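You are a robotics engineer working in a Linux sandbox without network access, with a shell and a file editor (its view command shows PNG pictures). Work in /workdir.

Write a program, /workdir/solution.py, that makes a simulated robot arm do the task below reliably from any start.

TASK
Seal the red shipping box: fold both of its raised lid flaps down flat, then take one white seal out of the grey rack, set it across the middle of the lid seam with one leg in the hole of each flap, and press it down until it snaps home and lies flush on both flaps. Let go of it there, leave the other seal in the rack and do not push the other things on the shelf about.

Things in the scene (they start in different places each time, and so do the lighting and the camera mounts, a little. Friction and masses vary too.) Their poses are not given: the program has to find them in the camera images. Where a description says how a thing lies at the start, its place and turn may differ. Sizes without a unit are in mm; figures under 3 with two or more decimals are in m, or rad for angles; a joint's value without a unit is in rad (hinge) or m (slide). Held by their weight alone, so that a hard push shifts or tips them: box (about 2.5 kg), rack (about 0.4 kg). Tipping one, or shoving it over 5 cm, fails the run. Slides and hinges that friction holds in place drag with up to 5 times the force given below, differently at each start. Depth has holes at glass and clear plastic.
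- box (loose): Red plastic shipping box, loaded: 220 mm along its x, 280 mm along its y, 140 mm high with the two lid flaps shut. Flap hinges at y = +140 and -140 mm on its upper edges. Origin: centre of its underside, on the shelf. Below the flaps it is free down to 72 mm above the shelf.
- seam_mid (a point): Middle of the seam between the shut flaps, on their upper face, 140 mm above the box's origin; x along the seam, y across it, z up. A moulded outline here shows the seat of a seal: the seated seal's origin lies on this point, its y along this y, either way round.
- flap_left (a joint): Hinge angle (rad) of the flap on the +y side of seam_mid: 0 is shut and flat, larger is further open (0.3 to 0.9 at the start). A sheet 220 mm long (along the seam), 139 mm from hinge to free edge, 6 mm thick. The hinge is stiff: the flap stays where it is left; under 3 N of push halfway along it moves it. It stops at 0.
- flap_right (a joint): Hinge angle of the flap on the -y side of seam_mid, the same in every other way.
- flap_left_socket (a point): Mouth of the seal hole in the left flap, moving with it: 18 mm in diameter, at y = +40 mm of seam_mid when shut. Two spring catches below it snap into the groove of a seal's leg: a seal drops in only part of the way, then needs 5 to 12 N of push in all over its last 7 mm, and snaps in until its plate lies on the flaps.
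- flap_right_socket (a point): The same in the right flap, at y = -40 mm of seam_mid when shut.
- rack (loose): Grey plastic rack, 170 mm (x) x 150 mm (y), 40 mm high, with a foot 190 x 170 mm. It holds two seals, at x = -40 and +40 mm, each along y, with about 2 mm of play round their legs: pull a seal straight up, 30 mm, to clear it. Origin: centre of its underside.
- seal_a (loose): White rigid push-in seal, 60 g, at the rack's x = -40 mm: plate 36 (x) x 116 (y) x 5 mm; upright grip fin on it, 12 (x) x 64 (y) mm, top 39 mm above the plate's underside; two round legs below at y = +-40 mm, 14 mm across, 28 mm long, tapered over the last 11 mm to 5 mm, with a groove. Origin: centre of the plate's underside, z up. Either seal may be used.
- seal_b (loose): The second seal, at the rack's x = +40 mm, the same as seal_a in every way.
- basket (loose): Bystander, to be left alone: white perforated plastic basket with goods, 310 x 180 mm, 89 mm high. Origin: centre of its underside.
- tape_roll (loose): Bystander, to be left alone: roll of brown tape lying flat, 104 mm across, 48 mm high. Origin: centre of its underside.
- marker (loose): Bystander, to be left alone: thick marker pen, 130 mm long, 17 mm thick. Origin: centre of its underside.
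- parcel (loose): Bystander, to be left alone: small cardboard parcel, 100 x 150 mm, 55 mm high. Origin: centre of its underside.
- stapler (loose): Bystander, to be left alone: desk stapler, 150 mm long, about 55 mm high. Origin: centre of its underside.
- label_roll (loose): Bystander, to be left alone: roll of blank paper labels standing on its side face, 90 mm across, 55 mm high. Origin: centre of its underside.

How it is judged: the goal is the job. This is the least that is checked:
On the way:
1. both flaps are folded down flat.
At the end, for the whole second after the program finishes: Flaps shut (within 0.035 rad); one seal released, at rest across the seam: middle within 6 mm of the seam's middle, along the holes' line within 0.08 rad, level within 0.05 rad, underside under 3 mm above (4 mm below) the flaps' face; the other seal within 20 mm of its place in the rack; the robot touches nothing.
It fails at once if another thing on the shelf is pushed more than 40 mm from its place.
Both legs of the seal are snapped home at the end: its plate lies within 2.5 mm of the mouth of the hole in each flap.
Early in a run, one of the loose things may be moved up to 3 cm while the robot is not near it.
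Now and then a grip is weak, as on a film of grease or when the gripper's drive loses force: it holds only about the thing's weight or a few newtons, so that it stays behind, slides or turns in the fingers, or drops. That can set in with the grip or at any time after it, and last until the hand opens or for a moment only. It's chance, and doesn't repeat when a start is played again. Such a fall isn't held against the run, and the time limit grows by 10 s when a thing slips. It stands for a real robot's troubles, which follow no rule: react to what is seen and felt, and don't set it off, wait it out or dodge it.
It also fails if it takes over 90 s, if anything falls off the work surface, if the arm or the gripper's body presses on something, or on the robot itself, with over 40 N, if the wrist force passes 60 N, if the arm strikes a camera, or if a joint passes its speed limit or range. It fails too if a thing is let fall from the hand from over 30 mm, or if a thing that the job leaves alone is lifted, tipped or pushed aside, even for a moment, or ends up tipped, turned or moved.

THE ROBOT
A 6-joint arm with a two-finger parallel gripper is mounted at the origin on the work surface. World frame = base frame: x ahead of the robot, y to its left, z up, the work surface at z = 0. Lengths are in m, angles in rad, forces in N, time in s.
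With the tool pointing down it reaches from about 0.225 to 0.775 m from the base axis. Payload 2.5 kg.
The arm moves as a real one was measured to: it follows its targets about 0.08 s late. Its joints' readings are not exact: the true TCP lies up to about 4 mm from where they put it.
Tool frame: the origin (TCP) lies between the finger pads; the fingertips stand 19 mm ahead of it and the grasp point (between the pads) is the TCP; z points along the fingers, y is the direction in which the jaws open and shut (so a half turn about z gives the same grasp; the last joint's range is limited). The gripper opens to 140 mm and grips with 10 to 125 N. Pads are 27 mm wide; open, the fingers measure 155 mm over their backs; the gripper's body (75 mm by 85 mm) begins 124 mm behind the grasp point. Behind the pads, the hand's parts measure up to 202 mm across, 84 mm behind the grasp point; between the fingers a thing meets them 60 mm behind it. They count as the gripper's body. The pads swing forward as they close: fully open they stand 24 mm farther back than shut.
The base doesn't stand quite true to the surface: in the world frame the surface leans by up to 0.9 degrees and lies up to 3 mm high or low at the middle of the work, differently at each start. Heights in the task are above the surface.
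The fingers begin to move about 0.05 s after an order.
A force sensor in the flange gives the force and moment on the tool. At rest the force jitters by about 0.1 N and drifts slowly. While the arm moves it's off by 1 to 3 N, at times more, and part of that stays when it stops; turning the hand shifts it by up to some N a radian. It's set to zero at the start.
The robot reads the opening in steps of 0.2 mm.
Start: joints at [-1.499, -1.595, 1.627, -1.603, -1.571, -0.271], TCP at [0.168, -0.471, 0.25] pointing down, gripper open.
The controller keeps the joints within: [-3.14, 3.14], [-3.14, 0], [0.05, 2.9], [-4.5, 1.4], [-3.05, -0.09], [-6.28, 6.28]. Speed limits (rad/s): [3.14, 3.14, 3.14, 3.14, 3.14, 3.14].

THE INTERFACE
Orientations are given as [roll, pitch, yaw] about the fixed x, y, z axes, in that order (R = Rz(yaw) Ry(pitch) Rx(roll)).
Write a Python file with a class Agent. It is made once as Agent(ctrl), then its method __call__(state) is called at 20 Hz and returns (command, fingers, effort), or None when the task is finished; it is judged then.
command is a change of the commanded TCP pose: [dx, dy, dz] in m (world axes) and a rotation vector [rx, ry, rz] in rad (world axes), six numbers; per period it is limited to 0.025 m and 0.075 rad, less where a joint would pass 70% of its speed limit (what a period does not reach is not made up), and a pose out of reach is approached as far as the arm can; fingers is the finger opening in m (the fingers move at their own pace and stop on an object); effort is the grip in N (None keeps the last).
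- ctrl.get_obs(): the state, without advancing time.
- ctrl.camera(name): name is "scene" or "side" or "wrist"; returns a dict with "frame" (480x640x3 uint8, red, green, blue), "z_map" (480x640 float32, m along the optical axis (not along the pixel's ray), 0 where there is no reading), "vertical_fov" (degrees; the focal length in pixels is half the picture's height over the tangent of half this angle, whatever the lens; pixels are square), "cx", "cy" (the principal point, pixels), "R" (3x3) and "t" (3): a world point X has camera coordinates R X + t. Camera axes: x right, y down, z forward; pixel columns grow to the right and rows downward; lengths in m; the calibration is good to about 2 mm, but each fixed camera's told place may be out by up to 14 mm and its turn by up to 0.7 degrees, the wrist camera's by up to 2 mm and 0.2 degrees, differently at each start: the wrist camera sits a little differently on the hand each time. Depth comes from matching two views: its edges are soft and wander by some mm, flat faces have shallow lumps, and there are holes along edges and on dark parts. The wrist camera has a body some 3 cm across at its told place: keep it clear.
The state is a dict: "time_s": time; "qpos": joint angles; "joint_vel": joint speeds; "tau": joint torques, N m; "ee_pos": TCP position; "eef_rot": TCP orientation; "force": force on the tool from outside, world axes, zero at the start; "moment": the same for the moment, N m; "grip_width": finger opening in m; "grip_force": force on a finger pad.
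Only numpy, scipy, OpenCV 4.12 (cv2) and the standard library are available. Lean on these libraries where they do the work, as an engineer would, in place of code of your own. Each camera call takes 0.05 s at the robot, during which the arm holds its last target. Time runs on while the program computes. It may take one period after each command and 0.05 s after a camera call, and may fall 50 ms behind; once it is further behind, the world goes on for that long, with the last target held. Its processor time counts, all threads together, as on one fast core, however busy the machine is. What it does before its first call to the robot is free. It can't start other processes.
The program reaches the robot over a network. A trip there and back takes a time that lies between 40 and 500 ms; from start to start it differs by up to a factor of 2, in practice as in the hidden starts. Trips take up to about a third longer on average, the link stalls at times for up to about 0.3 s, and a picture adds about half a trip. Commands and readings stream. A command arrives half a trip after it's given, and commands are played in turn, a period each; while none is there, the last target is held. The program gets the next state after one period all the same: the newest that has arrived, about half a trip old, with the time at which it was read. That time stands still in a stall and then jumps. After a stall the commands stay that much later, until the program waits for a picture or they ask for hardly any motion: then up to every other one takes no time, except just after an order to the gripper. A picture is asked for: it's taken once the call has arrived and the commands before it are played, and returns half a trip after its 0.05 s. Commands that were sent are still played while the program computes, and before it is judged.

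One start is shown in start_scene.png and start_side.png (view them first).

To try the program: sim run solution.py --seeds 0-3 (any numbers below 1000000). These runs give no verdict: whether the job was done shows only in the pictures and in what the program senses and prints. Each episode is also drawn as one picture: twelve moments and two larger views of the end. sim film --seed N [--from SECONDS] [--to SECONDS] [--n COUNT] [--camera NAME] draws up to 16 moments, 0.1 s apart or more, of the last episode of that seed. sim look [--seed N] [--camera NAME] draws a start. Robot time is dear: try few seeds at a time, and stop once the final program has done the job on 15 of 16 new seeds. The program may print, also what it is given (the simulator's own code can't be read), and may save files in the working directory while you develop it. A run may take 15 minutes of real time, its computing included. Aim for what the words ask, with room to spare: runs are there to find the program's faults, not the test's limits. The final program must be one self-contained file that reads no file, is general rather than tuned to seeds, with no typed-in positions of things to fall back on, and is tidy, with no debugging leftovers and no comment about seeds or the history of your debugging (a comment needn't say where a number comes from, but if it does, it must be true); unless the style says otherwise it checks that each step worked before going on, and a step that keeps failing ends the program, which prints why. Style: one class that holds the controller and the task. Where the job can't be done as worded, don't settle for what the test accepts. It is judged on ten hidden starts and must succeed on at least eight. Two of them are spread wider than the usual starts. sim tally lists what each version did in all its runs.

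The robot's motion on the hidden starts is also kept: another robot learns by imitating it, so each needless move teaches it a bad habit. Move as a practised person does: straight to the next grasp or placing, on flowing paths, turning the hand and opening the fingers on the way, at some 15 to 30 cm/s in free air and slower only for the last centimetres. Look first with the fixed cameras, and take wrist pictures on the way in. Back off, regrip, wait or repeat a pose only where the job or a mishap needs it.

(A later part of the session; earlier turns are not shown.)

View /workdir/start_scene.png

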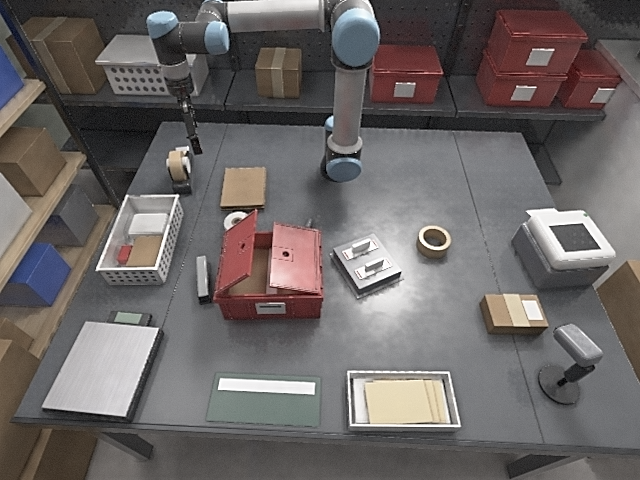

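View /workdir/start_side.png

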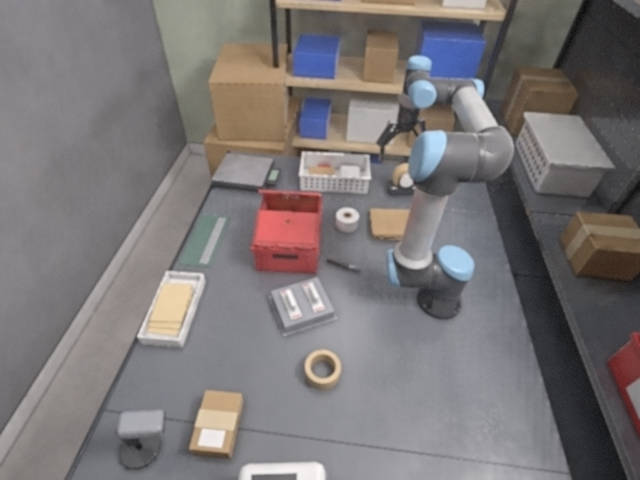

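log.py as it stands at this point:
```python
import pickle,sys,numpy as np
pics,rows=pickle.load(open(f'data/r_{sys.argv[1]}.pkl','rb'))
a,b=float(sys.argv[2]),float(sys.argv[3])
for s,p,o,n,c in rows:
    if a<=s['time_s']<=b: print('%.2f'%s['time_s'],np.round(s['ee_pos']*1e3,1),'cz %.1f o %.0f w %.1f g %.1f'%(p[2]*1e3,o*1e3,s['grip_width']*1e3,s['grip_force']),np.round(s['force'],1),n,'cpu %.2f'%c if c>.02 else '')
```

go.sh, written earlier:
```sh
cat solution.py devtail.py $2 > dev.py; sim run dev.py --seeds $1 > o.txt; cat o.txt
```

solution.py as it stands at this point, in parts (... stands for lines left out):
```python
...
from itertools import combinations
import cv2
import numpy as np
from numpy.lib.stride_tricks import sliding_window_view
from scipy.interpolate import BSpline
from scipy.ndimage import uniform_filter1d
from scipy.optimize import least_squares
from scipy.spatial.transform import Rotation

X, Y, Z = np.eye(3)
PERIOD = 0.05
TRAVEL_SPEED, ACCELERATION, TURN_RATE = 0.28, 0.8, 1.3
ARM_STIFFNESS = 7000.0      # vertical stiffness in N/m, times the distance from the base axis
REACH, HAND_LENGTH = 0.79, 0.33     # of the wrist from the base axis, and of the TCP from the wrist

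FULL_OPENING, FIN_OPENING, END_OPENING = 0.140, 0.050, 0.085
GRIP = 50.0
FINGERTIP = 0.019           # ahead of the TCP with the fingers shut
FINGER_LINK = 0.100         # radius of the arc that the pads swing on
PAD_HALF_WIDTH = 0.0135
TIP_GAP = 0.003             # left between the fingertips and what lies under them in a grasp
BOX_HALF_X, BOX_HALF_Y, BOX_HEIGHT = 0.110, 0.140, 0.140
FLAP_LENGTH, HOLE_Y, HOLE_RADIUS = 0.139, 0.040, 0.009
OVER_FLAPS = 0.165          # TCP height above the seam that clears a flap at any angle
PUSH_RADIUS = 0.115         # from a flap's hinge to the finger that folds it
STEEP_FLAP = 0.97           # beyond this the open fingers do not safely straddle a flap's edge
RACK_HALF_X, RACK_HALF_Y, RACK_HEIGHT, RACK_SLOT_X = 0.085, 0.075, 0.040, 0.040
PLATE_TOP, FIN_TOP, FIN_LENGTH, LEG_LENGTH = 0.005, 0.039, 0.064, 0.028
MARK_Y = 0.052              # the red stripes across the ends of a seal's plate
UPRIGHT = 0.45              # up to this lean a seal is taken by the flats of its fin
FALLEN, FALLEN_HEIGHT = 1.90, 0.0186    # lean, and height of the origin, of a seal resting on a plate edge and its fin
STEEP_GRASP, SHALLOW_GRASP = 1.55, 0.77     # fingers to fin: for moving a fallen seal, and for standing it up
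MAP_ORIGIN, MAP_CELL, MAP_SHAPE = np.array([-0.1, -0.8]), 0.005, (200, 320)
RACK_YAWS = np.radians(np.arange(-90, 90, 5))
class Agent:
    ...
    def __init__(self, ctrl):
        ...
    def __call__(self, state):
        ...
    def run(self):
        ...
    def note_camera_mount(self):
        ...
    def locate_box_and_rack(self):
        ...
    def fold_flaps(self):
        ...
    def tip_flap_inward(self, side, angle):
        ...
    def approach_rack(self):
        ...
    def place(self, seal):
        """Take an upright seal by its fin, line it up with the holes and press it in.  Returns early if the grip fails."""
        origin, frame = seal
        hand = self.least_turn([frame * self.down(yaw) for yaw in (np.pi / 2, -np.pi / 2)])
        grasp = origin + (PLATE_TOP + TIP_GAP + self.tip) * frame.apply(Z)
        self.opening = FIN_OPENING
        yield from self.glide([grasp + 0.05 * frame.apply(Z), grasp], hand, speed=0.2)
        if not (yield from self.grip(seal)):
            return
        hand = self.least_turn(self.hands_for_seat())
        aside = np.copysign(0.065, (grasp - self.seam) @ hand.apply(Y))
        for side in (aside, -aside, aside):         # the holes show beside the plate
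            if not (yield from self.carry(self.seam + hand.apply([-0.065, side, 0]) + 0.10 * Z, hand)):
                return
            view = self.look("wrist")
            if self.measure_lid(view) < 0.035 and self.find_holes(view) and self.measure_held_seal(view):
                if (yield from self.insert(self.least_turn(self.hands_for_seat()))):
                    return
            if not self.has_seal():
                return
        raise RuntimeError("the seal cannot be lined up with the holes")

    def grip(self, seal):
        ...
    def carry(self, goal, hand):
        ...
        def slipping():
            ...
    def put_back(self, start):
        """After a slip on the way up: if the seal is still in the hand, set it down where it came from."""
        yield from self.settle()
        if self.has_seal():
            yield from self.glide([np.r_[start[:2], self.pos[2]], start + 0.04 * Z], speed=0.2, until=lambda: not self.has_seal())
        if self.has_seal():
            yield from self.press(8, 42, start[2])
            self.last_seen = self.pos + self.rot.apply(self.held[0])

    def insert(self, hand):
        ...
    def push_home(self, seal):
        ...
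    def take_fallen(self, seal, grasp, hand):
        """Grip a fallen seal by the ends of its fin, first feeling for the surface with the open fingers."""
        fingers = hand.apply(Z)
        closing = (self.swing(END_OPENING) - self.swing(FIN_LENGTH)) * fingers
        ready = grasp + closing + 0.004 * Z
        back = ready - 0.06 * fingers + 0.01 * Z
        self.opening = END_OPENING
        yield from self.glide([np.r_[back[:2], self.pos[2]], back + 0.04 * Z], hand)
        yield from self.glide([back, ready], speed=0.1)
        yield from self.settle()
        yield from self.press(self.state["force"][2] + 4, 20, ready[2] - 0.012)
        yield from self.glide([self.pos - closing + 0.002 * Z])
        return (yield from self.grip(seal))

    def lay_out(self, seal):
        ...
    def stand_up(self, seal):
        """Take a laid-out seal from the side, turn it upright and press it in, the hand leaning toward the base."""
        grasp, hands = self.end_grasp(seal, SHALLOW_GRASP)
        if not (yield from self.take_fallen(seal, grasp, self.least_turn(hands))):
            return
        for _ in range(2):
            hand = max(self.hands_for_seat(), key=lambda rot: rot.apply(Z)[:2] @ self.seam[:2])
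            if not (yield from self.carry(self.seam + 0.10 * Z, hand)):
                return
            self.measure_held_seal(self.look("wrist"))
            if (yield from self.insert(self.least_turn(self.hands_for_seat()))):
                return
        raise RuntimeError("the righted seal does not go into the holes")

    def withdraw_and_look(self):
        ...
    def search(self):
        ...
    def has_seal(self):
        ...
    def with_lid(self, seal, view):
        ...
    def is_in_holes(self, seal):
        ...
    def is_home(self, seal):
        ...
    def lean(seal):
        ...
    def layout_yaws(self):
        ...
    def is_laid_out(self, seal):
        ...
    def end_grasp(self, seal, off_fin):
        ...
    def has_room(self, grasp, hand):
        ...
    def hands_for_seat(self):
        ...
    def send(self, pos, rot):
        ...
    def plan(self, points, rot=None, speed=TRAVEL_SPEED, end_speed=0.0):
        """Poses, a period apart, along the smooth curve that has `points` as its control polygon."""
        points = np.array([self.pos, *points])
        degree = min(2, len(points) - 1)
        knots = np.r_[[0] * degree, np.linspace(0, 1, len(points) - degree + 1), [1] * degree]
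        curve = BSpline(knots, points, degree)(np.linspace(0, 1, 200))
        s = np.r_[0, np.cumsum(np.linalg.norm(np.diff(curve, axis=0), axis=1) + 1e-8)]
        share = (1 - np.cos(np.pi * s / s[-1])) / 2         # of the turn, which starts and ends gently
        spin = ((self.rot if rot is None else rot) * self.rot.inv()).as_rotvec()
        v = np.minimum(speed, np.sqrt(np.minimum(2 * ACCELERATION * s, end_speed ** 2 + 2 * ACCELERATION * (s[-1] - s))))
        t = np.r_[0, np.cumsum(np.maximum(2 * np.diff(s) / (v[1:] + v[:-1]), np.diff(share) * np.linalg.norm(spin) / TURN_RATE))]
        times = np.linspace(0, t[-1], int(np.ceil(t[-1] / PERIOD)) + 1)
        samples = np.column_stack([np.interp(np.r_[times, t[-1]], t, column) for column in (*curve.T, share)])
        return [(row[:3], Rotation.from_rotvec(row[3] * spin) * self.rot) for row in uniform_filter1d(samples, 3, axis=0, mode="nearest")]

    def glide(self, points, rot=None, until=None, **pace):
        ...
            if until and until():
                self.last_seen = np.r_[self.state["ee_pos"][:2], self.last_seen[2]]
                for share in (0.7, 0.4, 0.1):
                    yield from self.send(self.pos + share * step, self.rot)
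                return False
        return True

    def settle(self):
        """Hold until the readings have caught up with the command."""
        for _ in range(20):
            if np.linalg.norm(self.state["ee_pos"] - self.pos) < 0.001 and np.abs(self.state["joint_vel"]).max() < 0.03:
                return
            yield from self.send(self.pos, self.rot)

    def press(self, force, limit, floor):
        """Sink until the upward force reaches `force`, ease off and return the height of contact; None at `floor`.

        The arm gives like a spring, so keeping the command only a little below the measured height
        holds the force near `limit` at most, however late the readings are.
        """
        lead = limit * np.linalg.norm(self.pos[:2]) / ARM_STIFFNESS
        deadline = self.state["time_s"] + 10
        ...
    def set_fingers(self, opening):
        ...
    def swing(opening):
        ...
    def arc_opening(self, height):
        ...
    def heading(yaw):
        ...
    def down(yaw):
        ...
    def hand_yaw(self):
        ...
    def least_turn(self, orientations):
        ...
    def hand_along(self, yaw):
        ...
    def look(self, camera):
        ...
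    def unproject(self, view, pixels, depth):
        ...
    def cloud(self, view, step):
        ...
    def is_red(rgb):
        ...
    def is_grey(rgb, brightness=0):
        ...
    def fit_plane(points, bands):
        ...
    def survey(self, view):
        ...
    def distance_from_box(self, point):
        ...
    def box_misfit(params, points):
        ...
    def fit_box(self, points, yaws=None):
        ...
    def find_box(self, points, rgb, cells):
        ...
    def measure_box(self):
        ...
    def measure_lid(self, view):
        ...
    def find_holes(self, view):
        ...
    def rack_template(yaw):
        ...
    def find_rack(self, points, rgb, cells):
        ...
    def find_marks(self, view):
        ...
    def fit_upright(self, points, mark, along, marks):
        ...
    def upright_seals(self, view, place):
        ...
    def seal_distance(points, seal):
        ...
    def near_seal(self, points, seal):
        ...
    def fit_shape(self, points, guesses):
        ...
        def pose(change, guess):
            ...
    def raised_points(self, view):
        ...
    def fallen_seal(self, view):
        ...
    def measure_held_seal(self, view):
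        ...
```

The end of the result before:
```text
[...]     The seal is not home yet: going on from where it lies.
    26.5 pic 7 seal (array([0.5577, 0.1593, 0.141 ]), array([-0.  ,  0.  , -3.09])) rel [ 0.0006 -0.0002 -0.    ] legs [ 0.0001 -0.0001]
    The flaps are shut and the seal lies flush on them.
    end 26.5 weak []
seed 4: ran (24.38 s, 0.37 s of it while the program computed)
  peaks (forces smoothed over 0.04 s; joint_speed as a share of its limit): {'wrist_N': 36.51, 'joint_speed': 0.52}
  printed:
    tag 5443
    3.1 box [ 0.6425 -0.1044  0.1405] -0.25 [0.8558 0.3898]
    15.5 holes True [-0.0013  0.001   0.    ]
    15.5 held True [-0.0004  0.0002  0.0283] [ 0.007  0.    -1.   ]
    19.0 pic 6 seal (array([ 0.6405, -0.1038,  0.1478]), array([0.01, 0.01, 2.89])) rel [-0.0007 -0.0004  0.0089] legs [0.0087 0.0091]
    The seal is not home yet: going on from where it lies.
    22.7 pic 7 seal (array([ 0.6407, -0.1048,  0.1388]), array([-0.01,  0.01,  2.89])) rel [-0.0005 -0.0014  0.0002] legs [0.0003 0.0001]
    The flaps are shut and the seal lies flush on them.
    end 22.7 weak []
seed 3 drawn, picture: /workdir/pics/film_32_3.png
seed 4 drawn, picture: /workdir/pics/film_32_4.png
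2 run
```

```bash
cd /workdir; cat > d3.py <<'E'
    def tamper(s, out):
        s.lifts = getattr(s, 'lifts', 0)
        if s.where == 'place/carry/glide' and not s.rows_log[-2][3].startswith('place/carry'): s.lifts += 1; s.k = 0
        if s.where.startswith('place/carry'):
            s.k += 1
            if s.lifts == 2 and s.k < 9: return out[0], 0.018, out[2]
        return out
_B = Agent
class Agent(_B):
    def __call__(s, st):
        if getattr(s, 'lifts', 0) == 1 and s.k > 9 and s.where.startswith('place/carry'): st = dict(st, grip_force=4.0)
        return super().__call__(st)
E
sh go.sh 5 d3.py; t=$(grep tag o.txt | awk '{print $2}'); python log.py $t 9 24 | awk 'NR%4==0' | cut -c1-115
```

```text
seed 5: ran (33.47 s)
  peaks (forces smoothed over 0.04 s; joint_speed as a share of its limit): {'wrist_N': 38.96, 'joint_speed': 0.56}
  printed:
    tag 9033
    3.7 box [0.4464 0.2705 0.1444] -0.13 [0.587  0.7019]
    17.1 pic 5 seal (array([ 0.5436, -0.0457,  0.0393]), array([ 0.02, -0.  ,  3.07])) rel [ 0.0972 -0.3162 -0.1034] legs [-0.1025 -0.1023]
    The seal is not home yet: going on from where it lies.
    22.5 pic 6 seal (array([ 0.5442, -0.0458,  0.0393]), array([ 0.01, -0.01,  3.07])) rel [ 0.0978 -0.3163 -0.1034] legs [-0.1026 -0.1023]
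    The seal is not home yet: going on from where it lies.
    26.2 holes True [-0.0253  0.0147  0.0001]
    26.2 held True [0.0008 0.0011 0.027 ] [ 0.0002  0.     -1.    ]
    31.8 pic 8 seal (array([0.4213, 0.2854, 0.1433]), array([ 0.01,  0.  , -0.13])) rel [ 0.0001  0.0002 -0.0001] legs [-0.0002 -0.0001]
    The flaps are shut and the seal lies flush on them.
    end 31.8 weak [11.2, 11.2, 11.3, 11.4, 11.4, 11.5]
seed 5 drawn, picture: /workdir/pics/film_33_5.png
1 run
9.45 [542.6 -54.  185. ] cz 180.4 o 50 w 49.9 g 0.0 [ 0.7 -6.7  0.5] place/glide 
9.65 [542.8 -53.9 183.7] cz 150.4 o 50 w 49.9 g 0.0 [ 1.6 -6.7  2. ] place/glide 
9.86 [542.9 -51.6 161.8] cz 110.7 o 50 w 49.9 g 0.0 [ 1.3 -6.8  1.5] place/glide 
10.06 [542.8 -48.2 123. ] cz 75.6 o 50 w 49.9 g 0.0 [ 1.3 -7.3  0.9] place/glide 
10.26 [542.5 -46.2  84.8] cz 66.0 o 50 w 49.9 g 0.0 [ 0.8 -7.8 -1.1] place/glide 
10.46 [542.3 -45.8  66.8] cz 66.0 o 0 w 49.9 g 0.0 [ 0.6 -5.9 -0.5] place/grip/set_fingers 
10.66 [542.5 -45.8  66. ] cz 66.0 o 0 w 13.1 g 1.1 [ 0.8 -5.9  2.1] place/grip/set_fingers 
10.86 [542.6 -45.8  66.2] cz 75.5 o 0 w 10.1 g 50.9 [ 1.5 -6.   1.6] place/carry/glide 
11.06 [542.2 -45.7  69.7] cz 114.5 o 0 w 10.1 g 50.6 [ 1.8 -6.6 -1.5] place/carry/glide 
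11.25 [542.2 -45.7  95.9] cz 157.1 o 0 w 10.1 g 4.0 [ 1.  -5.9 -1.9] place/carry/glide 
11.46 [542.9 -45.9 147. ] cz 158.5 o 0 w 10.1 g 4.0 [ 0.3 -7.1  2. ] place/carry/put_back/settle 
11.66 [542.6 -45.8 158.6] cz 158.2 o 0 w 10.1 g 4.0 [ 1.  -6.4 -0.6] place/carry/put_back/glide 
11.85 [542.4 -45.8 158.4] cz 144.0 o 0 w 10.1 g 4.0 [ 0.7 -6.4 -0.5] place/carry/put_back/glide 
12.06 [542.7 -45.9 151.6] cz 114.4 o 0 w 10.1 g 4.0 [ 1.5 -6.1  0.2] place/carry/put_back/glide 
12.26 [542.5 -45.8 123.7] cz 106.0 o 0 w 10.1 g 4.0 [ 1.2 -6.4 -0.5] place/carry/put_back/glide 
12.45 [542.3 -45.7 107. ] cz 104.5 o 0 w 10.1 g 4.0 [ 1.6 -7.1 -1.8] place/carry/put_back/press 
12.66 [542.5 -45.8 105.5] cz 102.2 o 0 w 10.1 g 4.0 [ 1.  -6.9 -0.1] place/carry/put_back/press 
12.86 [542.4 -45.8 102.7] cz 99.4 o 0 w 10.1 g 4.0 [ 0.6 -6.7 -0.5] place/carry/put_back/press 
13.06 [542.4 -45.8 100.3] cz 97.0 o 0 w 10.1 g 4.0 [ 1.1 -6.6 -0.6] place/carry/put_back/press 
13.26 [542.4 -45.8  97.9] cz 94.6 o 0 w 10.1 g 4.0 [ 0.7 -6.8 -1. ] place/carry/put_back/press 
13.46 [542.4 -45.8  95.4] cz 92.1 o 0 w 10.1 g 4.0 [ 1.1 -7.  -0.6] place/carry/put_back/press 
13.66 [542.4 -45.8  92.9] cz 89.6 o 0 w 10.1 g 4.0 [ 1.3 -6.9 -0.7] place/carry/put_back/press 
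13.86 [542.4 -45.8  90.4] cz 87.2 o 0 w 10.1 g 4.0 [ 1.4 -6.9 -1. ] place/carry/put_back/press 
14.05 [542.4 -45.8  88.1] cz 84.9 o 0 w 10.1 g 4.0 [ 1.4 -7.1 -0.4] place/carry/put_back/press 
14.25 [542.4 -45.8  85.6] cz 82.4 o 0 w 10.1 g 4.0 [ 1.5 -6.7 -0.6] place/carry/put_back/press 
14.46 [542.4 -45.8  83. ] cz 79.8 o 0 w 10.1 g 4.0 [ 0.9 -6.7 -0.8] place/carry/put_back/press 
14.66 [542.4 -45.8  80.6] cz 77.3 o 0 w 10.1 g 4.0 [ 0.9 -6.4 -0.5] place/carry/put_back/press 
14.86 [542.4 -45.8  78.2] cz 74.9 o 0 w 10.1 g 4.0 [ 0.9 -6.7 -0.1] place/carry/put_back/press 
15.05 [542.4 -45.8  75.8] cz 72.5 o 0 w 10.1 g 4.0 [ 0.4 -6.6  0.2] place/carry/put_back/press 
15.25 [542.4 -45.8  73.3] cz 70.1 o 0 w 10.1 g 4.0 [-0.2 -6.6 -0.1] place/carry/put_back/press 
15.45 [542.4 -45.8  71.2] cz 68.3 o 0 w 10.1 g 4.0 [ 1.  -6.6 -1. ] place/carry/put_back/press 
15.66 [542.4 -45.8  69.9] cz 66.6 o 0 w 10.1 g 4.0 [ 1.1 -6.7 -0.8] place/carry/put_back/press 
15.86 [542.4 -45.8  67.6] cz 65.5 o 50 w 10.1 g 50.6 [ 1.2 -6.5 -0.7] withdraw_and_look/set_fingers 
16.06 [542.6 -45.8  66.1] cz 65.5 o 50 w 10.1 g 51.7 [-1.5 -6.2 10.1] withdraw_and_look/set_fingers 
16.26 [542.5 -45.8  65.5] cz 70.0 o 50 w 49.9 g 0.0 [ 0.9 -6.8 -0. ] withdraw_and_look/glide 
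16.46 [542.4 -45.8  65.8] cz 100.9 o 50 w 49.9 g 0.0 [ 1.3 -6.6 -0.3] withdraw_and_look/glide 
16.66 [542.3 -45.8  79.1] cz 152.2 o 50 w 49.9 g 0.0 [ 0.2 -6.7 -1. ] withdraw_and_look/glide 
16.85 [542.5 -45.9 119. ] cz 183.2 o 50 w 49.9 g 0.0 [ 0.9 -6.6 -1. ] withdraw_and_look/glide 
17.05 [542.8 -45.8 166.4] cz 187.4 o 50 w 49.9 g 0.0 [ 1.1 -6.8  1.2] place/glide cpu 0.05
17.58 [542.4 -45.7 187.6] cz 172.5 o 50 w 49.9 g 0.0 [ 1.  -6.2 -0.4] place/glide 
17.78 [542.5 -45.8 179.7] cz 136.3 o 50 w 49.9 g 0.0 [ 1.4 -6.2 -0. ] place/glide 
17.98 [542.4 -45.8 148.1] cz 98.2 o 50 w 49.9 g 0.0 [ 1.7 -6.4 -0.8] place/glide 
18.18 [542.4 -45.9 109.9] cz 70.2 o 50 w 49.9 g 0.0 [ 1.  -6.3  1.1] place/glide 
18.38 [542.5 -45.8  76.5] cz 65.9 o 0 w 49.9 g 0.0 [ 0.7 -6.7 -0.4] place/grip/set_fingers 
18.58 [542.8 -45.8  66. ] cz 65.9 o 0 w 49.0 g 0.0 [ 1.  -6.8 -0. ] place/grip/set_fingers 
18.78 [543.2 -45.9  66.3] cz 66.4 o 0 w 10.1 g 50.0 [ 0.9 -6.9  3.4] place/carry/glide 
18.98 [543.2 -45.9  66.3] cz 82.3 o 0 w 10.1 g 50.0 [ 1.6 -7.1  2.9] place/carry/glide 
19.18 [542.7 -45.7  73.7] cz 90.6 o 0 w 17.9 g 0.0 [ 0.1 -5.4 -1.5] place/carry/put_back/settle 
19.38 [543.2 -45.9  90.2] cz 90.6 o 0 w 17.9 g 0.0 [ 1.3 -6.6  0.6] place/carry/put_back/settle 
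19.58 [543.2 -45.9  90.8] cz 98.2 o 0 w 8.3 g 51.6 [ 2.1 -7.   2.3] place/carry/put_back/glide 
19.78 [542.7 -45.7  93.6] cz 105.9 o 0 w 8.3 g 51.3 [ 1.8 -6.4 -1.7] place/carry/put_back/glide 
19.98 [543.1 -45.8 105. ] cz 102.6 o 0 w 8.3 g 51.3 [ 0.9 -7.  -0.3] place/carry/put_back/press 
20.18 [542.9 -45.8 103.8] cz 100.5 o 0 w 8.3 g 51.3 [ 0.9 -6.6 -0.7] place/carry/put_back/press 
20.38 [542.9 -45.8 101.5] cz 98.3 o 0 w 8.3 g 51.3 [ 0.9 -6.9 -0.5] place/carry/put_back/press 
20.57 [542.9 -45.8  99. ] cz 95.8 o 0 w 8.3 g 51.3 [ 1.6 -6.7 -0.5] place/carry/put_back/press 
20.78 [542.9 -45.8  96.4] cz 93.2 o 0 w 8.3 g 51.3 [ 0.8 -7.1 -0.7] place/carry/put_back/press 
20.98 [542.9 -45.8  94.1] cz 90.8 o 0 w 8.3 g 51.3 [ 1.  -6.9  0.1] place/carry/put_back/press 
21.18 [542.9 -45.8  91.8] cz 88.5 o 0 w 8.3 g 51.3 [ 1.5 -7.2  0.5] place/carry/put_back/press 
21.38 [543.7 -46.   90.5] cz 90.7 o 50 w 8.3 g 53.7 [-4.2 -5.4 26.2] withdraw_and_look/set_fingers 
21.58 [543.4 -46.   90.9] cz 90.7 o 50 w 8.3 g 51.4 [ 1.1 -6.5  1.2] withdraw_and_look/set_fingers 
21.78 [542.9 -45.8  90.7] cz 92.4 o 50 w 49.7 g 0.0 [ 1.2 -6.7  0.4] withdraw_and_look/glide 
21.98 [542.9 -45.8  90.9] cz 116.1 o 50 w 49.9 g 0.0 [ 1.2 -6.8 -0.1] withdraw_and_look/glide 
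22.18 [542.5 -45.8 103.4] cz 162.3 o 50 w 49.9 g 0.0 [ 1.3 -6.4 -1.4] withdraw_and_look/glide 
22.38 [542.7 -45.8 146.3] cz 186.0 o 50 w 49.9 g 0.0 [ 1.  -5.5  0.9] withdraw_and_look/glide 
22.85 [543.6 -45.7 187.7] cz 186.1 o 50 w 49.9 g 0.0 [ 0.9 -6.3 -0.2] place/glide 
23.06 [543.6 -45.8 187.3] cz 164.5 o 50 w 49.9 g 0.0 [ 1.4 -6.5 -0.3] place/glide 
23.26 [543.8 -45.9 173.8] cz 126.8 o 50 w 49.9 g 0.0 [-0.5 -6.3  1.2] place/glide 
23.46 [543.6 -46.  140.2] cz 89.1 o 50 w 49.9 g 0.0 [ 0.8 -6.1  0.2] place/glide 
23.66 [543.6 -46.1 102. ] cz 67.4 o 50 w 49.9 g 0.0 [-0.3 -6.6 -1.5] place/glide 
23.85 [543.5 -45.9  72.9] cz 65.9 o 0 w 49.9 g 0.0 [ 1.  -6.6 -1.9] place/grip/set_fingers
```

```bash
cd /workdir; python - <<'E'
import pickle,numpy as np
pics,rows=pickle.load(open('/workdir/data/r_7555.pkl','rb'))
print({n for s,p,o,n,c in rows if abs(s['joint_vel']).max()>1.8}, [(round(s['time_s'],1),s['joint_vel'].round(1)) for s,p,o,n,c in rows if abs(s['joint_vel']).max()>2.1][:3])
exec(open('ed.py').read())
rep('''            yield from self.glide([np.r_[start[:2], self.pos[2]], start + 0.04 * Z], speed=0.2, until=lambda: not self.has_seal())
''','''            above = np.r_[start[:2], min(start[2] + 0.04, self.pos[2])]
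            yield from self.glide([np.r_[start[:2], self.pos[2]], above], speed=0.2, until=lambda: not self.has_seal())
''')
rep('''            if not self.has_seal():
                return
        raise''','''        raise''')
rep("np.diff(share) * np.linalg.norm(spin) / TURN_RATE","np.diff(share) * np.linalg.norm(spin / TURN_RATES)")
rep("TRAVEL_SPEED, ACCELERATION, TURN_RATE = 0.28, 0.8, 1.3","TRAVEL_SPEED, ACCELERATION = 0.28, 0.8\nTURN_RATES = np.array([0.8, 0.8, 1.3])      # about the world axes; tilting takes more joint speed than turning")
between("    def settle","    def press",'''    def settle(self):
        """Hold until the readings have caught up.  If they never do, the controller cut a move short: go on from there."""
        deadline = self.state["time_s"] + 1.2
        while self.state["time_s"] < deadline:
            if np.linalg.norm(self.state["ee_pos"] - self.pos) < 0.001 and np.abs(self.state["joint_vel"]).max() < 0.03:
                break
            yield from self.send(self.pos, self.rot)
        self.pos, self.rot = np.array(self.state["ee_pos"], float), Rotation.from_euler("xyz", self.state["eef_rot"])

''')
rep('''        yield from self.glide([back, ready], speed=0.1)''','''        yield from self.settle()
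        yield from self.glide([back, ready], hand, speed=0.1)''')
rep('''            self.measure_held_seal(self.look("wrist"))''','''            yield from self.settle()
            self.measure_held_seal(self.look("wrist"))''')
done()
E
sed -n 1,420p solution.py
```

```text
{'withdraw_and_look/search/glide'} [(51.2, array([-0.2, -0. , -1.1,  2.1,  0.3,  0. ])), (51.3, array([-0.2,  0.1, -1.2,  2.2,  0.3,  0. ])), (51.3, array([-0.2,  0.2, -1.3,  2.2,  0.3, -0. ]))]
"""Fold the red box's flaps shut, fetch a seal from the rack and snap it across the seam.

A fixed camera gives rough places; wrist pictures on the way in give exact ones.  Both flaps are
folded in one stroke, a finger on each.  The seal is lined up from one picture that shows both it
and the holes, so that the wrist camera's mounting error cancels.  After every try the seal is
looked at, and what follows depends on how it lies.

Lengths are in m, angles in rad, forces in N.  A pose is a pair (position, Rotation).
"""
from itertools import combinations

import cv2
import numpy as np
from numpy.lib.stride_tricks import sliding_window_view
from scipy.interpolate import BSpline
from scipy.ndimage import uniform_filter1d
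from scipy.optimize import least_squares
from scipy.spatial.transform import Rotation

X, Y, Z = np.eye(3)
PERIOD = 0.05
TRAVEL_SPEED, ACCELERATION = 0.28, 0.8
TURN_RATES = np.array([0.8, 0.8, 1.3])      # about the world axes; tilting takes more joint speed than turning
ARM_STIFFNESS = 7000.0      # vertical stiffness in N/m, times the distance from the base axis
REACH, HAND_LENGTH = 0.79, 0.33     # of the wrist from the base axis, and of the TCP from the wrist

FULL_OPENING, FIN_OPENING, END_OPENING = 0.140, 0.050, 0.085
GRIP = 50.0
FINGERTIP = 0.019           # ahead of the TCP with the fingers shut
FINGER_LINK = 0.100         # radius of the arc that the pads swing on
PAD_HALF_WIDTH = 0.0135
TIP_GAP = 0.003             # left between the fingertips and what lies under them in a grasp

BOX_HALF_X, BOX_HALF_Y, BOX_HEIGHT = 0.110, 0.140, 0.140
FLAP_LENGTH, HOLE_Y, HOLE_RADIUS = 0.139, 0.040, 0.009
OVER_FLAPS = 0.165          # TCP height above the seam that clears a flap at any angle
PUSH_RADIUS = 0.115         # from a flap's hinge to the finger that folds it
STEEP_FLAP = 0.97           # beyond this the open fingers do not safely straddle a flap's edge

RACK_HALF_X, RACK_HALF_Y, RACK_HEIGHT, RACK_SLOT_X = 0.085, 0.075, 0.040, 0.040
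PLATE_TOP, FIN_TOP, FIN_LENGTH, LEG_LENGTH = 0.005, 0.039, 0.064, 0.028
MARK_Y = 0.052              # the red stripes across the ends of a seal's plate
UPRIGHT = 0.45              # up to this lean a seal is taken by the flats of its fin
FALLEN, FALLEN_HEIGHT = 1.90, 0.0186    # lean, and height of the origin, of a seal resting on a plate edge and its fin
STEEP_GRASP, SHALLOW_GRASP = 1.55, 0.77     # fingers to fin: for moving a fallen seal, and for standing it up

MAP_ORIGIN, MAP_CELL, MAP_SHAPE = np.array([-0.1, -0.8]), 0.005, (200, 320)
RACK_YAWS = np.radians(np.arange(-90, 90, 5))


class Agent:
    """The task is a generator that yields one command a period; a step that keeps failing raises RuntimeError."""

    def __init__(self, ctrl):
        cv2.setNumThreads(1)
        self.ctrl = ctrl
        self.rows, self.cols = np.mgrid[:480, :640].astype(np.float32)
        self.rack_templates = np.array([self.rack_template(yaw) for yaw in RACK_YAWS])
        self.state = ctrl.get_obs()
        self.pos = np.array(self.state["ee_pos"], float)            # commanded TCP pose
        self.rot = Rotation.from_euler("xyz", self.state["eef_rot"])
        self.opening = FULL_OPENING
        self.mount = None           # the tool's pose in the wrist camera's frame
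        self.tip = FINGERTIP        # the same as the wrist camera measures it, set by touching the lid
        self.seam, self.box_yaw, self.lid_normal = None, None, Z
        self.rack, self.rack_yaw = None, None
        self.spare = None           # pose of the seal that stays in the rack
        self.held = None            # pose of the gripped seal in the tool frame
        self.last_seen = None       # where the seal is, or was when the hand lost it
        self.surroundings = None    # point cloud around a fallen seal
        self.task = self.run()

    def __call__(self, state):
        self.state = state
        try:
            return next(self.task, None)
        except RuntimeError as reason:
            print(f"Giving up: {reason}.")
            return None

    # ---------------------------------------------------------------- the task

    def run(self):
        self.note_camera_mount()
        self.locate_box_and_rack()
        yield from self.fold_flaps()
        seal = yield from self.approach_rack()
        for _ in range(6):
            if self.is_in_holes(seal):
                yield from self.push_home(seal)
            elif self.lean(seal) < UPRIGHT:
                yield from self.place(seal)
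            elif self.is_laid_out(seal):
                yield from self.stand_up(seal)
            else:
                yield from self.lay_out(seal)
            seal = yield from self.withdraw_and_look()
            if self.is_home(seal):
                print("The flaps are shut and the seal lies flush on them.")
                return
            print("The seal is not home yet: going on from where it lies.")
        raise RuntimeError("the seal is still not home after six tries")

    def note_camera_mount(self):
        """Done with the arm at rest: later pictures catch it still moving, so the state does not match them."""
        view = self.look("wrist")
        self.mount = view["R"] @ self.pos + view["t"], Rotation.from_matrix(view["R"]) * self.rot

    def locate_box_and_rack(self):
        box = rack = None
        for camera in ("scene", "side"):
            survey = self.survey(self.look(camera))
            box, rack = box or self.find_box(*survey), rack or self.find_rack(*survey)
            if box and rack:
                (self.seam, self.box_yaw, _), (self.rack, self.rack_yaw) = box, rack
                return
        raise RuntimeError(f"the fixed cameras do not show the {'rack' if box else 'box'}")

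    def fold_flaps(self):
        """Fold both flaps in one stroke, the fingers closing as they sink so that each follows its flap's arc."""
        via = (self.pos + self.seam) / 2
        via[:2] *= max(1.0, 0.38 / np.linalg.norm(via[:2]))        # keep away from the base
        via[2] = self.seam[2] + OVER_FLAPS + 0.02
        yield from self.glide([via, self.seam + OVER_FLAPS * Z], self.hand_along(self.box_yaw))
        for _ in range(3):
            for side, angle in zip((1, -1), self.measure_box()):
                if angle > STEEP_FLAP:
                    yield from self.tip_flap_inward(side, angle)
            stroke = [self.seam + 0.13 * Z, self.seam + (FINGERTIP + 0.0025) * Z]
            for pos, rot in self.plan(stroke, self.hand_along(self.box_yaw), speed=0.15, end_speed=0.01):
                self.opening = self.arc_opening(pos[2] - self.seam[2])
                yield from self.send(pos, rot)
            drag = self.state["force"][2]
            touch = yield from self.press(drag + 8, min(drag + 26, 45), self.seam[2] + 0.008)
            if touch is not None and self.measure_lid(self.look("wrist")) < 0.025:
                self.tip = touch - self.seam[2] + self.swing(self.opening)
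                return
            yield from self.glide([self.seam + OVER_FLAPS * Z])
            yield from self.set_fingers(FULL_OPENING)
        raise RuntimeError("the flaps do not fold flat")

    def tip_flap_inward(self, side, angle):
        """With shut fingers, push a steep flap down far enough for the open fingers to straddle it."""
        outward = side * self.heading(self.box_yaw + np.pi / 2)
        arc = [self.seam + (BOX_HALF_Y + 0.008 - PUSH_RADIUS * np.cos(a)) * outward + (PUSH_RADIUS * np.sin(a) + FINGERTIP) * Z
               for a in np.linspace(angle + 0.2, STEEP_FLAP - 0.2, 4)]
        self.opening = 0.0
        yield from self.glide([np.r_[arc[0][:2], self.pos[2]] + 0.02 * outward, *arc], speed=0.12)
        yield from self.glide([self.pos + 0.06 * Z, self.seam + OVER_FLAPS * Z])
        yield from self.set_fingers(FULL_OPENING)

    def approach_rack(self):
        """Stop over a seal, the hand turned so that its camera will lead the way back, and return that seal's pose."""
        slots = [self.rack + side * RACK_SLOT_X * self.heading(self.rack_yaw) for side in (1, -1)]
        slot = min(slots, key=lambda place: np.linalg.norm(place[:2]) - 10 * min(self.distance_from_box(place), 0.11))
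        to_box = (self.seam - slot) @ self.heading(self.rack_yaw + np.pi / 2)
        self.opening, self.last_seen = FIN_OPENING, slot
        yield from self.glide([self.pos + 0.10 * Z, slot + 0.145 * Z], self.down(self.rack_yaw + np.copysign(np.pi / 2, to_box)))
        seals = self.upright_seals(self.look("wrist"), slot)
        if not seals:
            return (yield from self.search())
        self.spare = next((seal for seal in seals if np.linalg.norm(seal[0] - seals[0][0]) > RACK_SLOT_X), None)
        if self.spare:
            across = self.spare[0] - seals[0][0]
            self.rack, self.rack_yaw = seals[0][0] + across / 2, np.arctan2(across[1], across[0])
        return seals[0]

    def place(self, seal):
        """Take an upright seal by its fin, line it up with the holes and press it in.  Returns early if the grip fails."""
        origin, frame = seal
        hand = self.least_turn([frame * self.down(yaw) for yaw in (np.pi / 2, -np.pi / 2)])
        grasp = origin + (PLATE_TOP + TIP_GAP + self.tip) * frame.apply(Z)
        self.opening = FIN_OPENING
        yield from self.glide([grasp + 0.05 * frame.apply(Z), grasp], hand, speed=0.2)
        if not (yield from self.grip(seal)):
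            return
        hand = self.least_turn(self.hands_for_seat())
        aside = np.copysign(0.065, (grasp - self.seam) @ hand.apply(Y))
        for side in (aside, -aside, aside):         # the holes show beside the plate
            if not (yield from self.carry(self.seam + hand.apply([-0.065, side, 0]) + 0.10 * Z, hand)):
                return
            view = self.look("wrist")
            if self.measure_lid(view) < 0.035 and self.find_holes(view) and self.measure_held_seal(view):
                if (yield from self.insert(self.least_turn(self.hands_for_seat()))):
                    return
        raise RuntimeError("the seal cannot be lined up with the holes")

    def grip(self, seal):
        """Close on the seal, a second time if the grip comes out weak; True once it is held firmly."""
        self.held = self.rot.inv().apply(seal[0] - self.pos), self.rot.inv() * seal[1]
        self.last_seen, opening = seal[0], self.opening
        for _ in range(2):
            if (yield from self.set_fingers(0.0)):
                return self.has_seal()
            yield from self.set_fingers(opening)
        return False

    def carry(self, goal, hand):
        """Lift the seal straight up and take it to `goal`; False if it slips."""
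        start, top = self.pos, np.r_[self.pos[:2], goal[2] + 0.03]

        def slipping():
            near_start = np.linalg.norm((self.pos - start)[:2]) < 0.03 and start[2] < self.seam[2]
            return not self.has_seal() or (near_start and self.state["grip_force"] < 0.3 * GRIP)

        if (yield from self.glide([(start + top) / 2, top, goal], hand, until=slipping)):
            return True
        yield from self.put_back(start)
        return False

    def put_back(self, start):
        """After a slip on the way up: if the seal is still in the hand, set it down where it came from."""
        yield from self.settle()
        if self.has_seal():
            above = np.r_[start[:2], min(start[2] + 0.04, self.pos[2])]
            yield from self.glide([np.r_[start[:2], self.pos[2]], above], speed=0.2, until=lambda: not self.has_seal())
        if self.has_seal():
            yield from self.press(8, 42, start[2])
            self.last_seen = self.pos + self.rot.apply(self.held[0])

    def insert(self, hand):
        """Lower the legs into the holes and press; False if they were stopped on the way in."""
        seat = self.seam - hand.apply(self.held[0])
        entry = seat + (LEG_LENGTH + 0.002) * Z
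        if not (yield from self.glide([entry + 0.04 * Z, entry], hand, speed=0.2, end_speed=0.015, until=lambda: not self.has_seal())):
            return True
        self.last_seen = self.seam
        touch = yield from self.press(22, 46, seat[2] + 0.005)
        if touch is None:
            touch = yield from self.press(22, 33, seat[2] - 0.035)
        return touch is None or touch < seat[2] + LEG_LENGTH - 0.010 or not self.has_seal()

    def push_home(self, seal):
        """Press on the fin of a seal that stands in the holes but has not snapped in."""
        top = seal[0] + (FIN_TOP + self.tip) * Z
        self.last_seen = self.seam
        yield from self.set_fingers(0.0)
        yield from self.glide([top + 0.02 * Z, top + 0.004 * Z], self.hand_along(self.box_yaw + np.pi / 2), speed=0.15)
        yield from self.press(28, 38, self.seam[2] + FIN_TOP + self.tip - 0.006)

    def take_fallen(self, seal, grasp, hand):
        """Grip a fallen seal by the ends of its fin, first feeling for the surface with the open fingers."""
        fingers = hand.apply(Z)
        closing = (self.swing(END_OPENING) - self.swing(FIN_LENGTH)) * fingers
        ready = grasp + closing + 0.004 * Z
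        back = ready - 0.06 * fingers + 0.01 * Z
        self.opening = END_OPENING
        yield from self.glide([np.r_[back[:2], self.pos[2]], back + 0.04 * Z], hand)
        yield from self.settle()
        yield from self.glide([back, ready], hand, speed=0.1)
        yield from self.settle()
        yield from self.press(self.state["force"][2] + 4, 20, ready[2] - 0.012)
        yield from self.glide([self.pos - closing + 0.002 * Z])
        return (yield from self.grip(seal))

    def lay_out(self, seal):
        """Move a fallen seal onto the lid, where the hand has room to come at it from the side."""
        for off_fin in (STEEP_GRASP, FALLEN):
            grasp, hands = self.end_grasp(seal, off_fin)
            hand = max(hands, key=lambda rot: rot.apply(X)[:2] @ grasp[:2])
            if self.has_room(grasp, hand):
                break
        else:
            raise RuntimeError("the seal has fallen where the hand cannot get at it")
        if not (yield from self.take_fallen(seal, grasp, hand)):
            return
        lean = np.copysign(FALLEN, -seal[1].apply(X)[2])
        hand = self.least_turn([Rotation.from_euler("yz", [lean, yaw + np.pi * (lean < 0)]) * self.held[1].inv() for yaw in self.layout_yaws()])
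        ahead = self.heading(hand.as_euler("xyz")[2])
        if not (yield from self.carry(self.seam - 0.085 * ahead + 0.11 * Z, hand)):
            return
        view = self.look("wrist")
        if not (self.measure_lid(view) < 0.035 and self.find_holes(view)):
            raise RuntimeError("the holes cannot be seen")
        self.last_seen = self.seam
        rest = self.seam + FALLEN_HEIGHT * Z - hand.apply(self.held[0])
        yield from self.glide([rest + 0.04 * Z, rest + 0.008 * Z], speed=0.15)
        yield from self.settle()
        yield from self.press(self.state["force"][2] + 3, 20, rest[2] - 0.01)

    def stand_up(self, seal):
        """Take a laid-out seal from the side, turn it upright and press it in, the hand leaning toward the base."""
        grasp, hands = self.end_grasp(seal, SHALLOW_GRASP)
        if not (yield from self.take_fallen(seal, grasp, self.least_turn(hands))):
            return
        for _ in range(2):
            hand = max(self.hands_for_seat(), key=lambda rot: rot.apply(Z)[:2] @ self.seam[:2])
            if not (yield from self.carry(self.seam + 0.10 * Z, hand)):
                return
            yield from self.settle()
            self.measure_held_seal(self.look("wrist"))
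            if (yield from self.insert(self.least_turn(self.hands_for_seat()))):
                return
        raise RuntimeError("the righted seal does not go into the holes")

    def withdraw_and_look(self):
        """Let go, back off and return the seal's pose."""
        height = max(self.last_seen[2] + 0.10, self.seam[2] + 0.04)
        by_ends = self.state["grip_width"] > FIN_OPENING + 0.005
        yield from self.set_fingers(END_OPENING if by_ends else FIN_OPENING)
        if by_ends:
            yield from self.glide([self.pos - 0.04 * self.rot.apply(Z) + 0.02 * Z])
            return (yield from self.search())
        if self.pos[2] < height:
            yield from self.glide([self.pos - 0.05 * self.rot.apply(Z), np.r_[self.last_seen[:2], height + 0.005]])
        view = self.look("wrist")
        seals = self.upright_seals(view, self.last_seen)
        return self.with_lid(seals[0], view) if seals else (yield from self.search())

    def search(self):
        """Look down from above where the seal was lost, then from farther back and farther on."""
        self.opening = FULL_OPENING
        ahead = self.heading(self.hand_yaw())
        for shift in (-0.05, -0.16, 0.06):
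            over = np.r_[self.last_seen[:2], self.seam[2] + 0.15] + shift * ahead
            yield from self.glide([np.r_[self.pos[:2], over[2]], over], self.down(self.hand_yaw()))
            view = self.look("wrist")
            seal = next(iter(self.upright_seals(view, self.last_seen)), None) or self.fallen_seal(view)
            if seal:
                self.surroundings = self.cloud(view, 3)[0]
                return self.with_lid(seal, view)
        raise RuntimeError("the seal cannot be found")

    # ---------------------------------------------------------------- how the seal lies and how to hold it

    def has_seal(self):
        return self.state["grip_width"] > 0.006

    def with_lid(self, seal, view):
        """Pass the seal on; if it is in the holes, measure the lid in the same picture so that the two compare."""
        if self.is_in_holes(seal):
            self.measure_lid(view)
        return seal

    def is_in_holes(self, seal):
        offset = seal[0] - self.seam
        turn = abs(seal[1].apply(Y) @ self.heading(self.box_yaw))
        return np.linalg.norm(offset[:2]) < 0.007 and offset[2] < 0.02 and turn < 0.1 and self.lean(seal) < 0.3

    def is_home(self, seal):
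        legs = seal[0] + seal[1].apply([HOLE_Y * Y, -HOLE_Y * Y])
        return self.is_in_holes(seal) and np.all((legs - self.seam) @ self.lid_normal < 0.0015)

    @staticmethod
    def lean(seal):
        """The seal's roll about its long axis, away from upright."""
        across, _, up = seal[1].as_matrix()[2]
        return np.arctan2(abs(across), up)

    def layout_yaws(self):
        """Directions for the fin of a laid-out seal: sideways and a little toward the base, where the arm reaches."""
        return np.arctan2(self.seam[1], self.seam[0]) + np.array([2.0, -2.0])

    def is_laid_out(self, seal):
        aligned = any(seal[1].apply(Z) @ self.heading(yaw) > 0.85 for yaw in self.layout_yaws())
        return aligned and np.linalg.norm(seal[0] - self.seam) < 0.04

    def end_grasp(self, seal, off_fin):
        """TCP position and the two hand orientations that hold a fallen seal's fin by its ends, the fingers `off_fin` from it.

        One corner of each pad stands just clear of the plate and the other of the surface.
        """
        origin, frame = seal
        fin, downward = frame.apply(Z), frame.apply(X) * np.copysign(1, -frame.apply(X)[2])
        fingers = np.sin(off_fin) * downward - np.cos(off_fin) * fin
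        overhang = 0.023 * max(-1 / np.tan(off_fin), 0)         # of the plate's upper edge, seen along the fingers
        tips = origin + (PLATE_TOP + 0.005 + overhang + PAD_HALF_WIDTH * np.sin(off_fin)) * fin
        corners = [(side * x, 0, z) for side in (1, -1) for x, z in ((0.018, 0), (0.018, PLATE_TOP), (0.006, FIN_TOP))]
        lowest = origin[2] + frame.apply(corners)[:, 2].min() + 0.002 + PAD_HALF_WIDTH * np.linalg.norm(fingers[:2])
        tips = tips + min((lowest - tips[2]) / downward[2], 0.008) * downward
        hands = [Rotation.from_matrix(np.column_stack([np.cross(jaws, fingers), jaws, fingers])) for jaws in frame.apply([Y, -Y])]
        return tips - (self.tip - self.swing(FIN_LENGTH)) * fingers, hands

    def has_room(self, grasp, hand):
        """Whether the arm reaches this grasp, with the hand's fingers, linkage and body clear of the surroundings."""
        x, y, z = hand.inv().apply(self.surroundings[self.surroundings[:, 2] < self.seam[2] + 0.01] - grasp).T
        x, y = np.abs(x), np.abs(y)
        fingers = (x < 0.012) & (y > 0.038) & (y < 0.054) & (z < 0.005) & (z > -0.05)
        linkage = (x < 0.024) & (y < 0.094) & (z < -0.04) & (z > -0.13)
        body = (x < 0.043) & (y < 0.048) & (z < -0.11)
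        return np.count_nonzero(fingers | linkage | body) < 12 and np.linalg.norm((grasp - HAND_LENGTH * hand.apply(Z))[:2]) < REACH

    def hands_for_seat(self):
        """The two hand orientations that hold the seal flat on the lid and across the seam."""
        lid = Rotation.align_vectors([self.lid_normal, self.heading(self.box_yaw)], [Z, X], weights=[np.inf, 1])[0]
        return [lid * Rotation.from_rotvec(turn * Z) * self.held[1].inv() for turn in (0, np.pi)]

    # ---------------------------------------------------------------- motion

    def send(self, pos, rot):
        command = np.concatenate([pos - self.pos, (rot * self.rot.inv()).as_rotvec()])
        self.pos, self.rot = pos, rot
        yield command, self.opening, GRIP

    def plan(self, points, rot=None, speed=TRAVEL_SPEED, end_speed=0.0):
        """Poses, a period apart, along the smooth curve that has `points` as its control polygon."""
        points = np.array([self.pos, *points])
        degree = min(2, len(points) - 1)
        knots = np.r_[[0] * degree, np.linspace(0, 1, len(points) - degree + 1), [1] * degree]
        curve = BSpline(knots, points, degree)(np.linspace(0, 1, 200))
        s = np.r_[0, np.cumsum(np.linalg.norm(np.diff(curve, axis=0), axis=1) + 1e-8)]
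        share = (1 - np.cos(np.pi * s / s[-1])) / 2         # of the turn, which starts and ends gently
        spin = ((self.rot if rot is None else rot) * self.rot.inv()).as_rotvec()
        v = np.minimum(speed, np.sqrt(np.minimum(2 * ACCELERATION * s, end_speed ** 2 + 2 * ACCELERATION * (s[-1] - s))))
        t = np.r_[0, np.cumsum(np.maximum(2 * np.diff(s) / (v[1:] + v[:-1]), np.diff(share) * np.linalg.norm(spin / TURN_RATES)))]
        times = np.linspace(0, t[-1], int(np.ceil(t[-1] / PERIOD)) + 1)
        samples = np.column_stack([np.interp(np.r_[times, t[-1]], t, column) for column in (*curve.T, share)])
        return [(row[:3], Rotation.from_rotvec(row[3] * spin) * self.rot) for row in uniform_filter1d(samples, 3, axis=0, mode="nearest")]

    def glide(self, points, rot=None, until=None, **pace):
        """Follow a planned curve; if `until()` comes true on the way, note the place, brake and return False."""
        for pos, turned in self.plan(points, rot, **pace):
            step = pos - self.pos
            yield from self.send(pos, turned)
            if until and until():
                self.last_seen = np.r_[self.state["ee_pos"][:2], self.last_seen[2]]
                for share in (0.7, 0.4, 0.1):
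                    yield from self.send(self.pos + share * step, self.rot)
                return False
        return True
```

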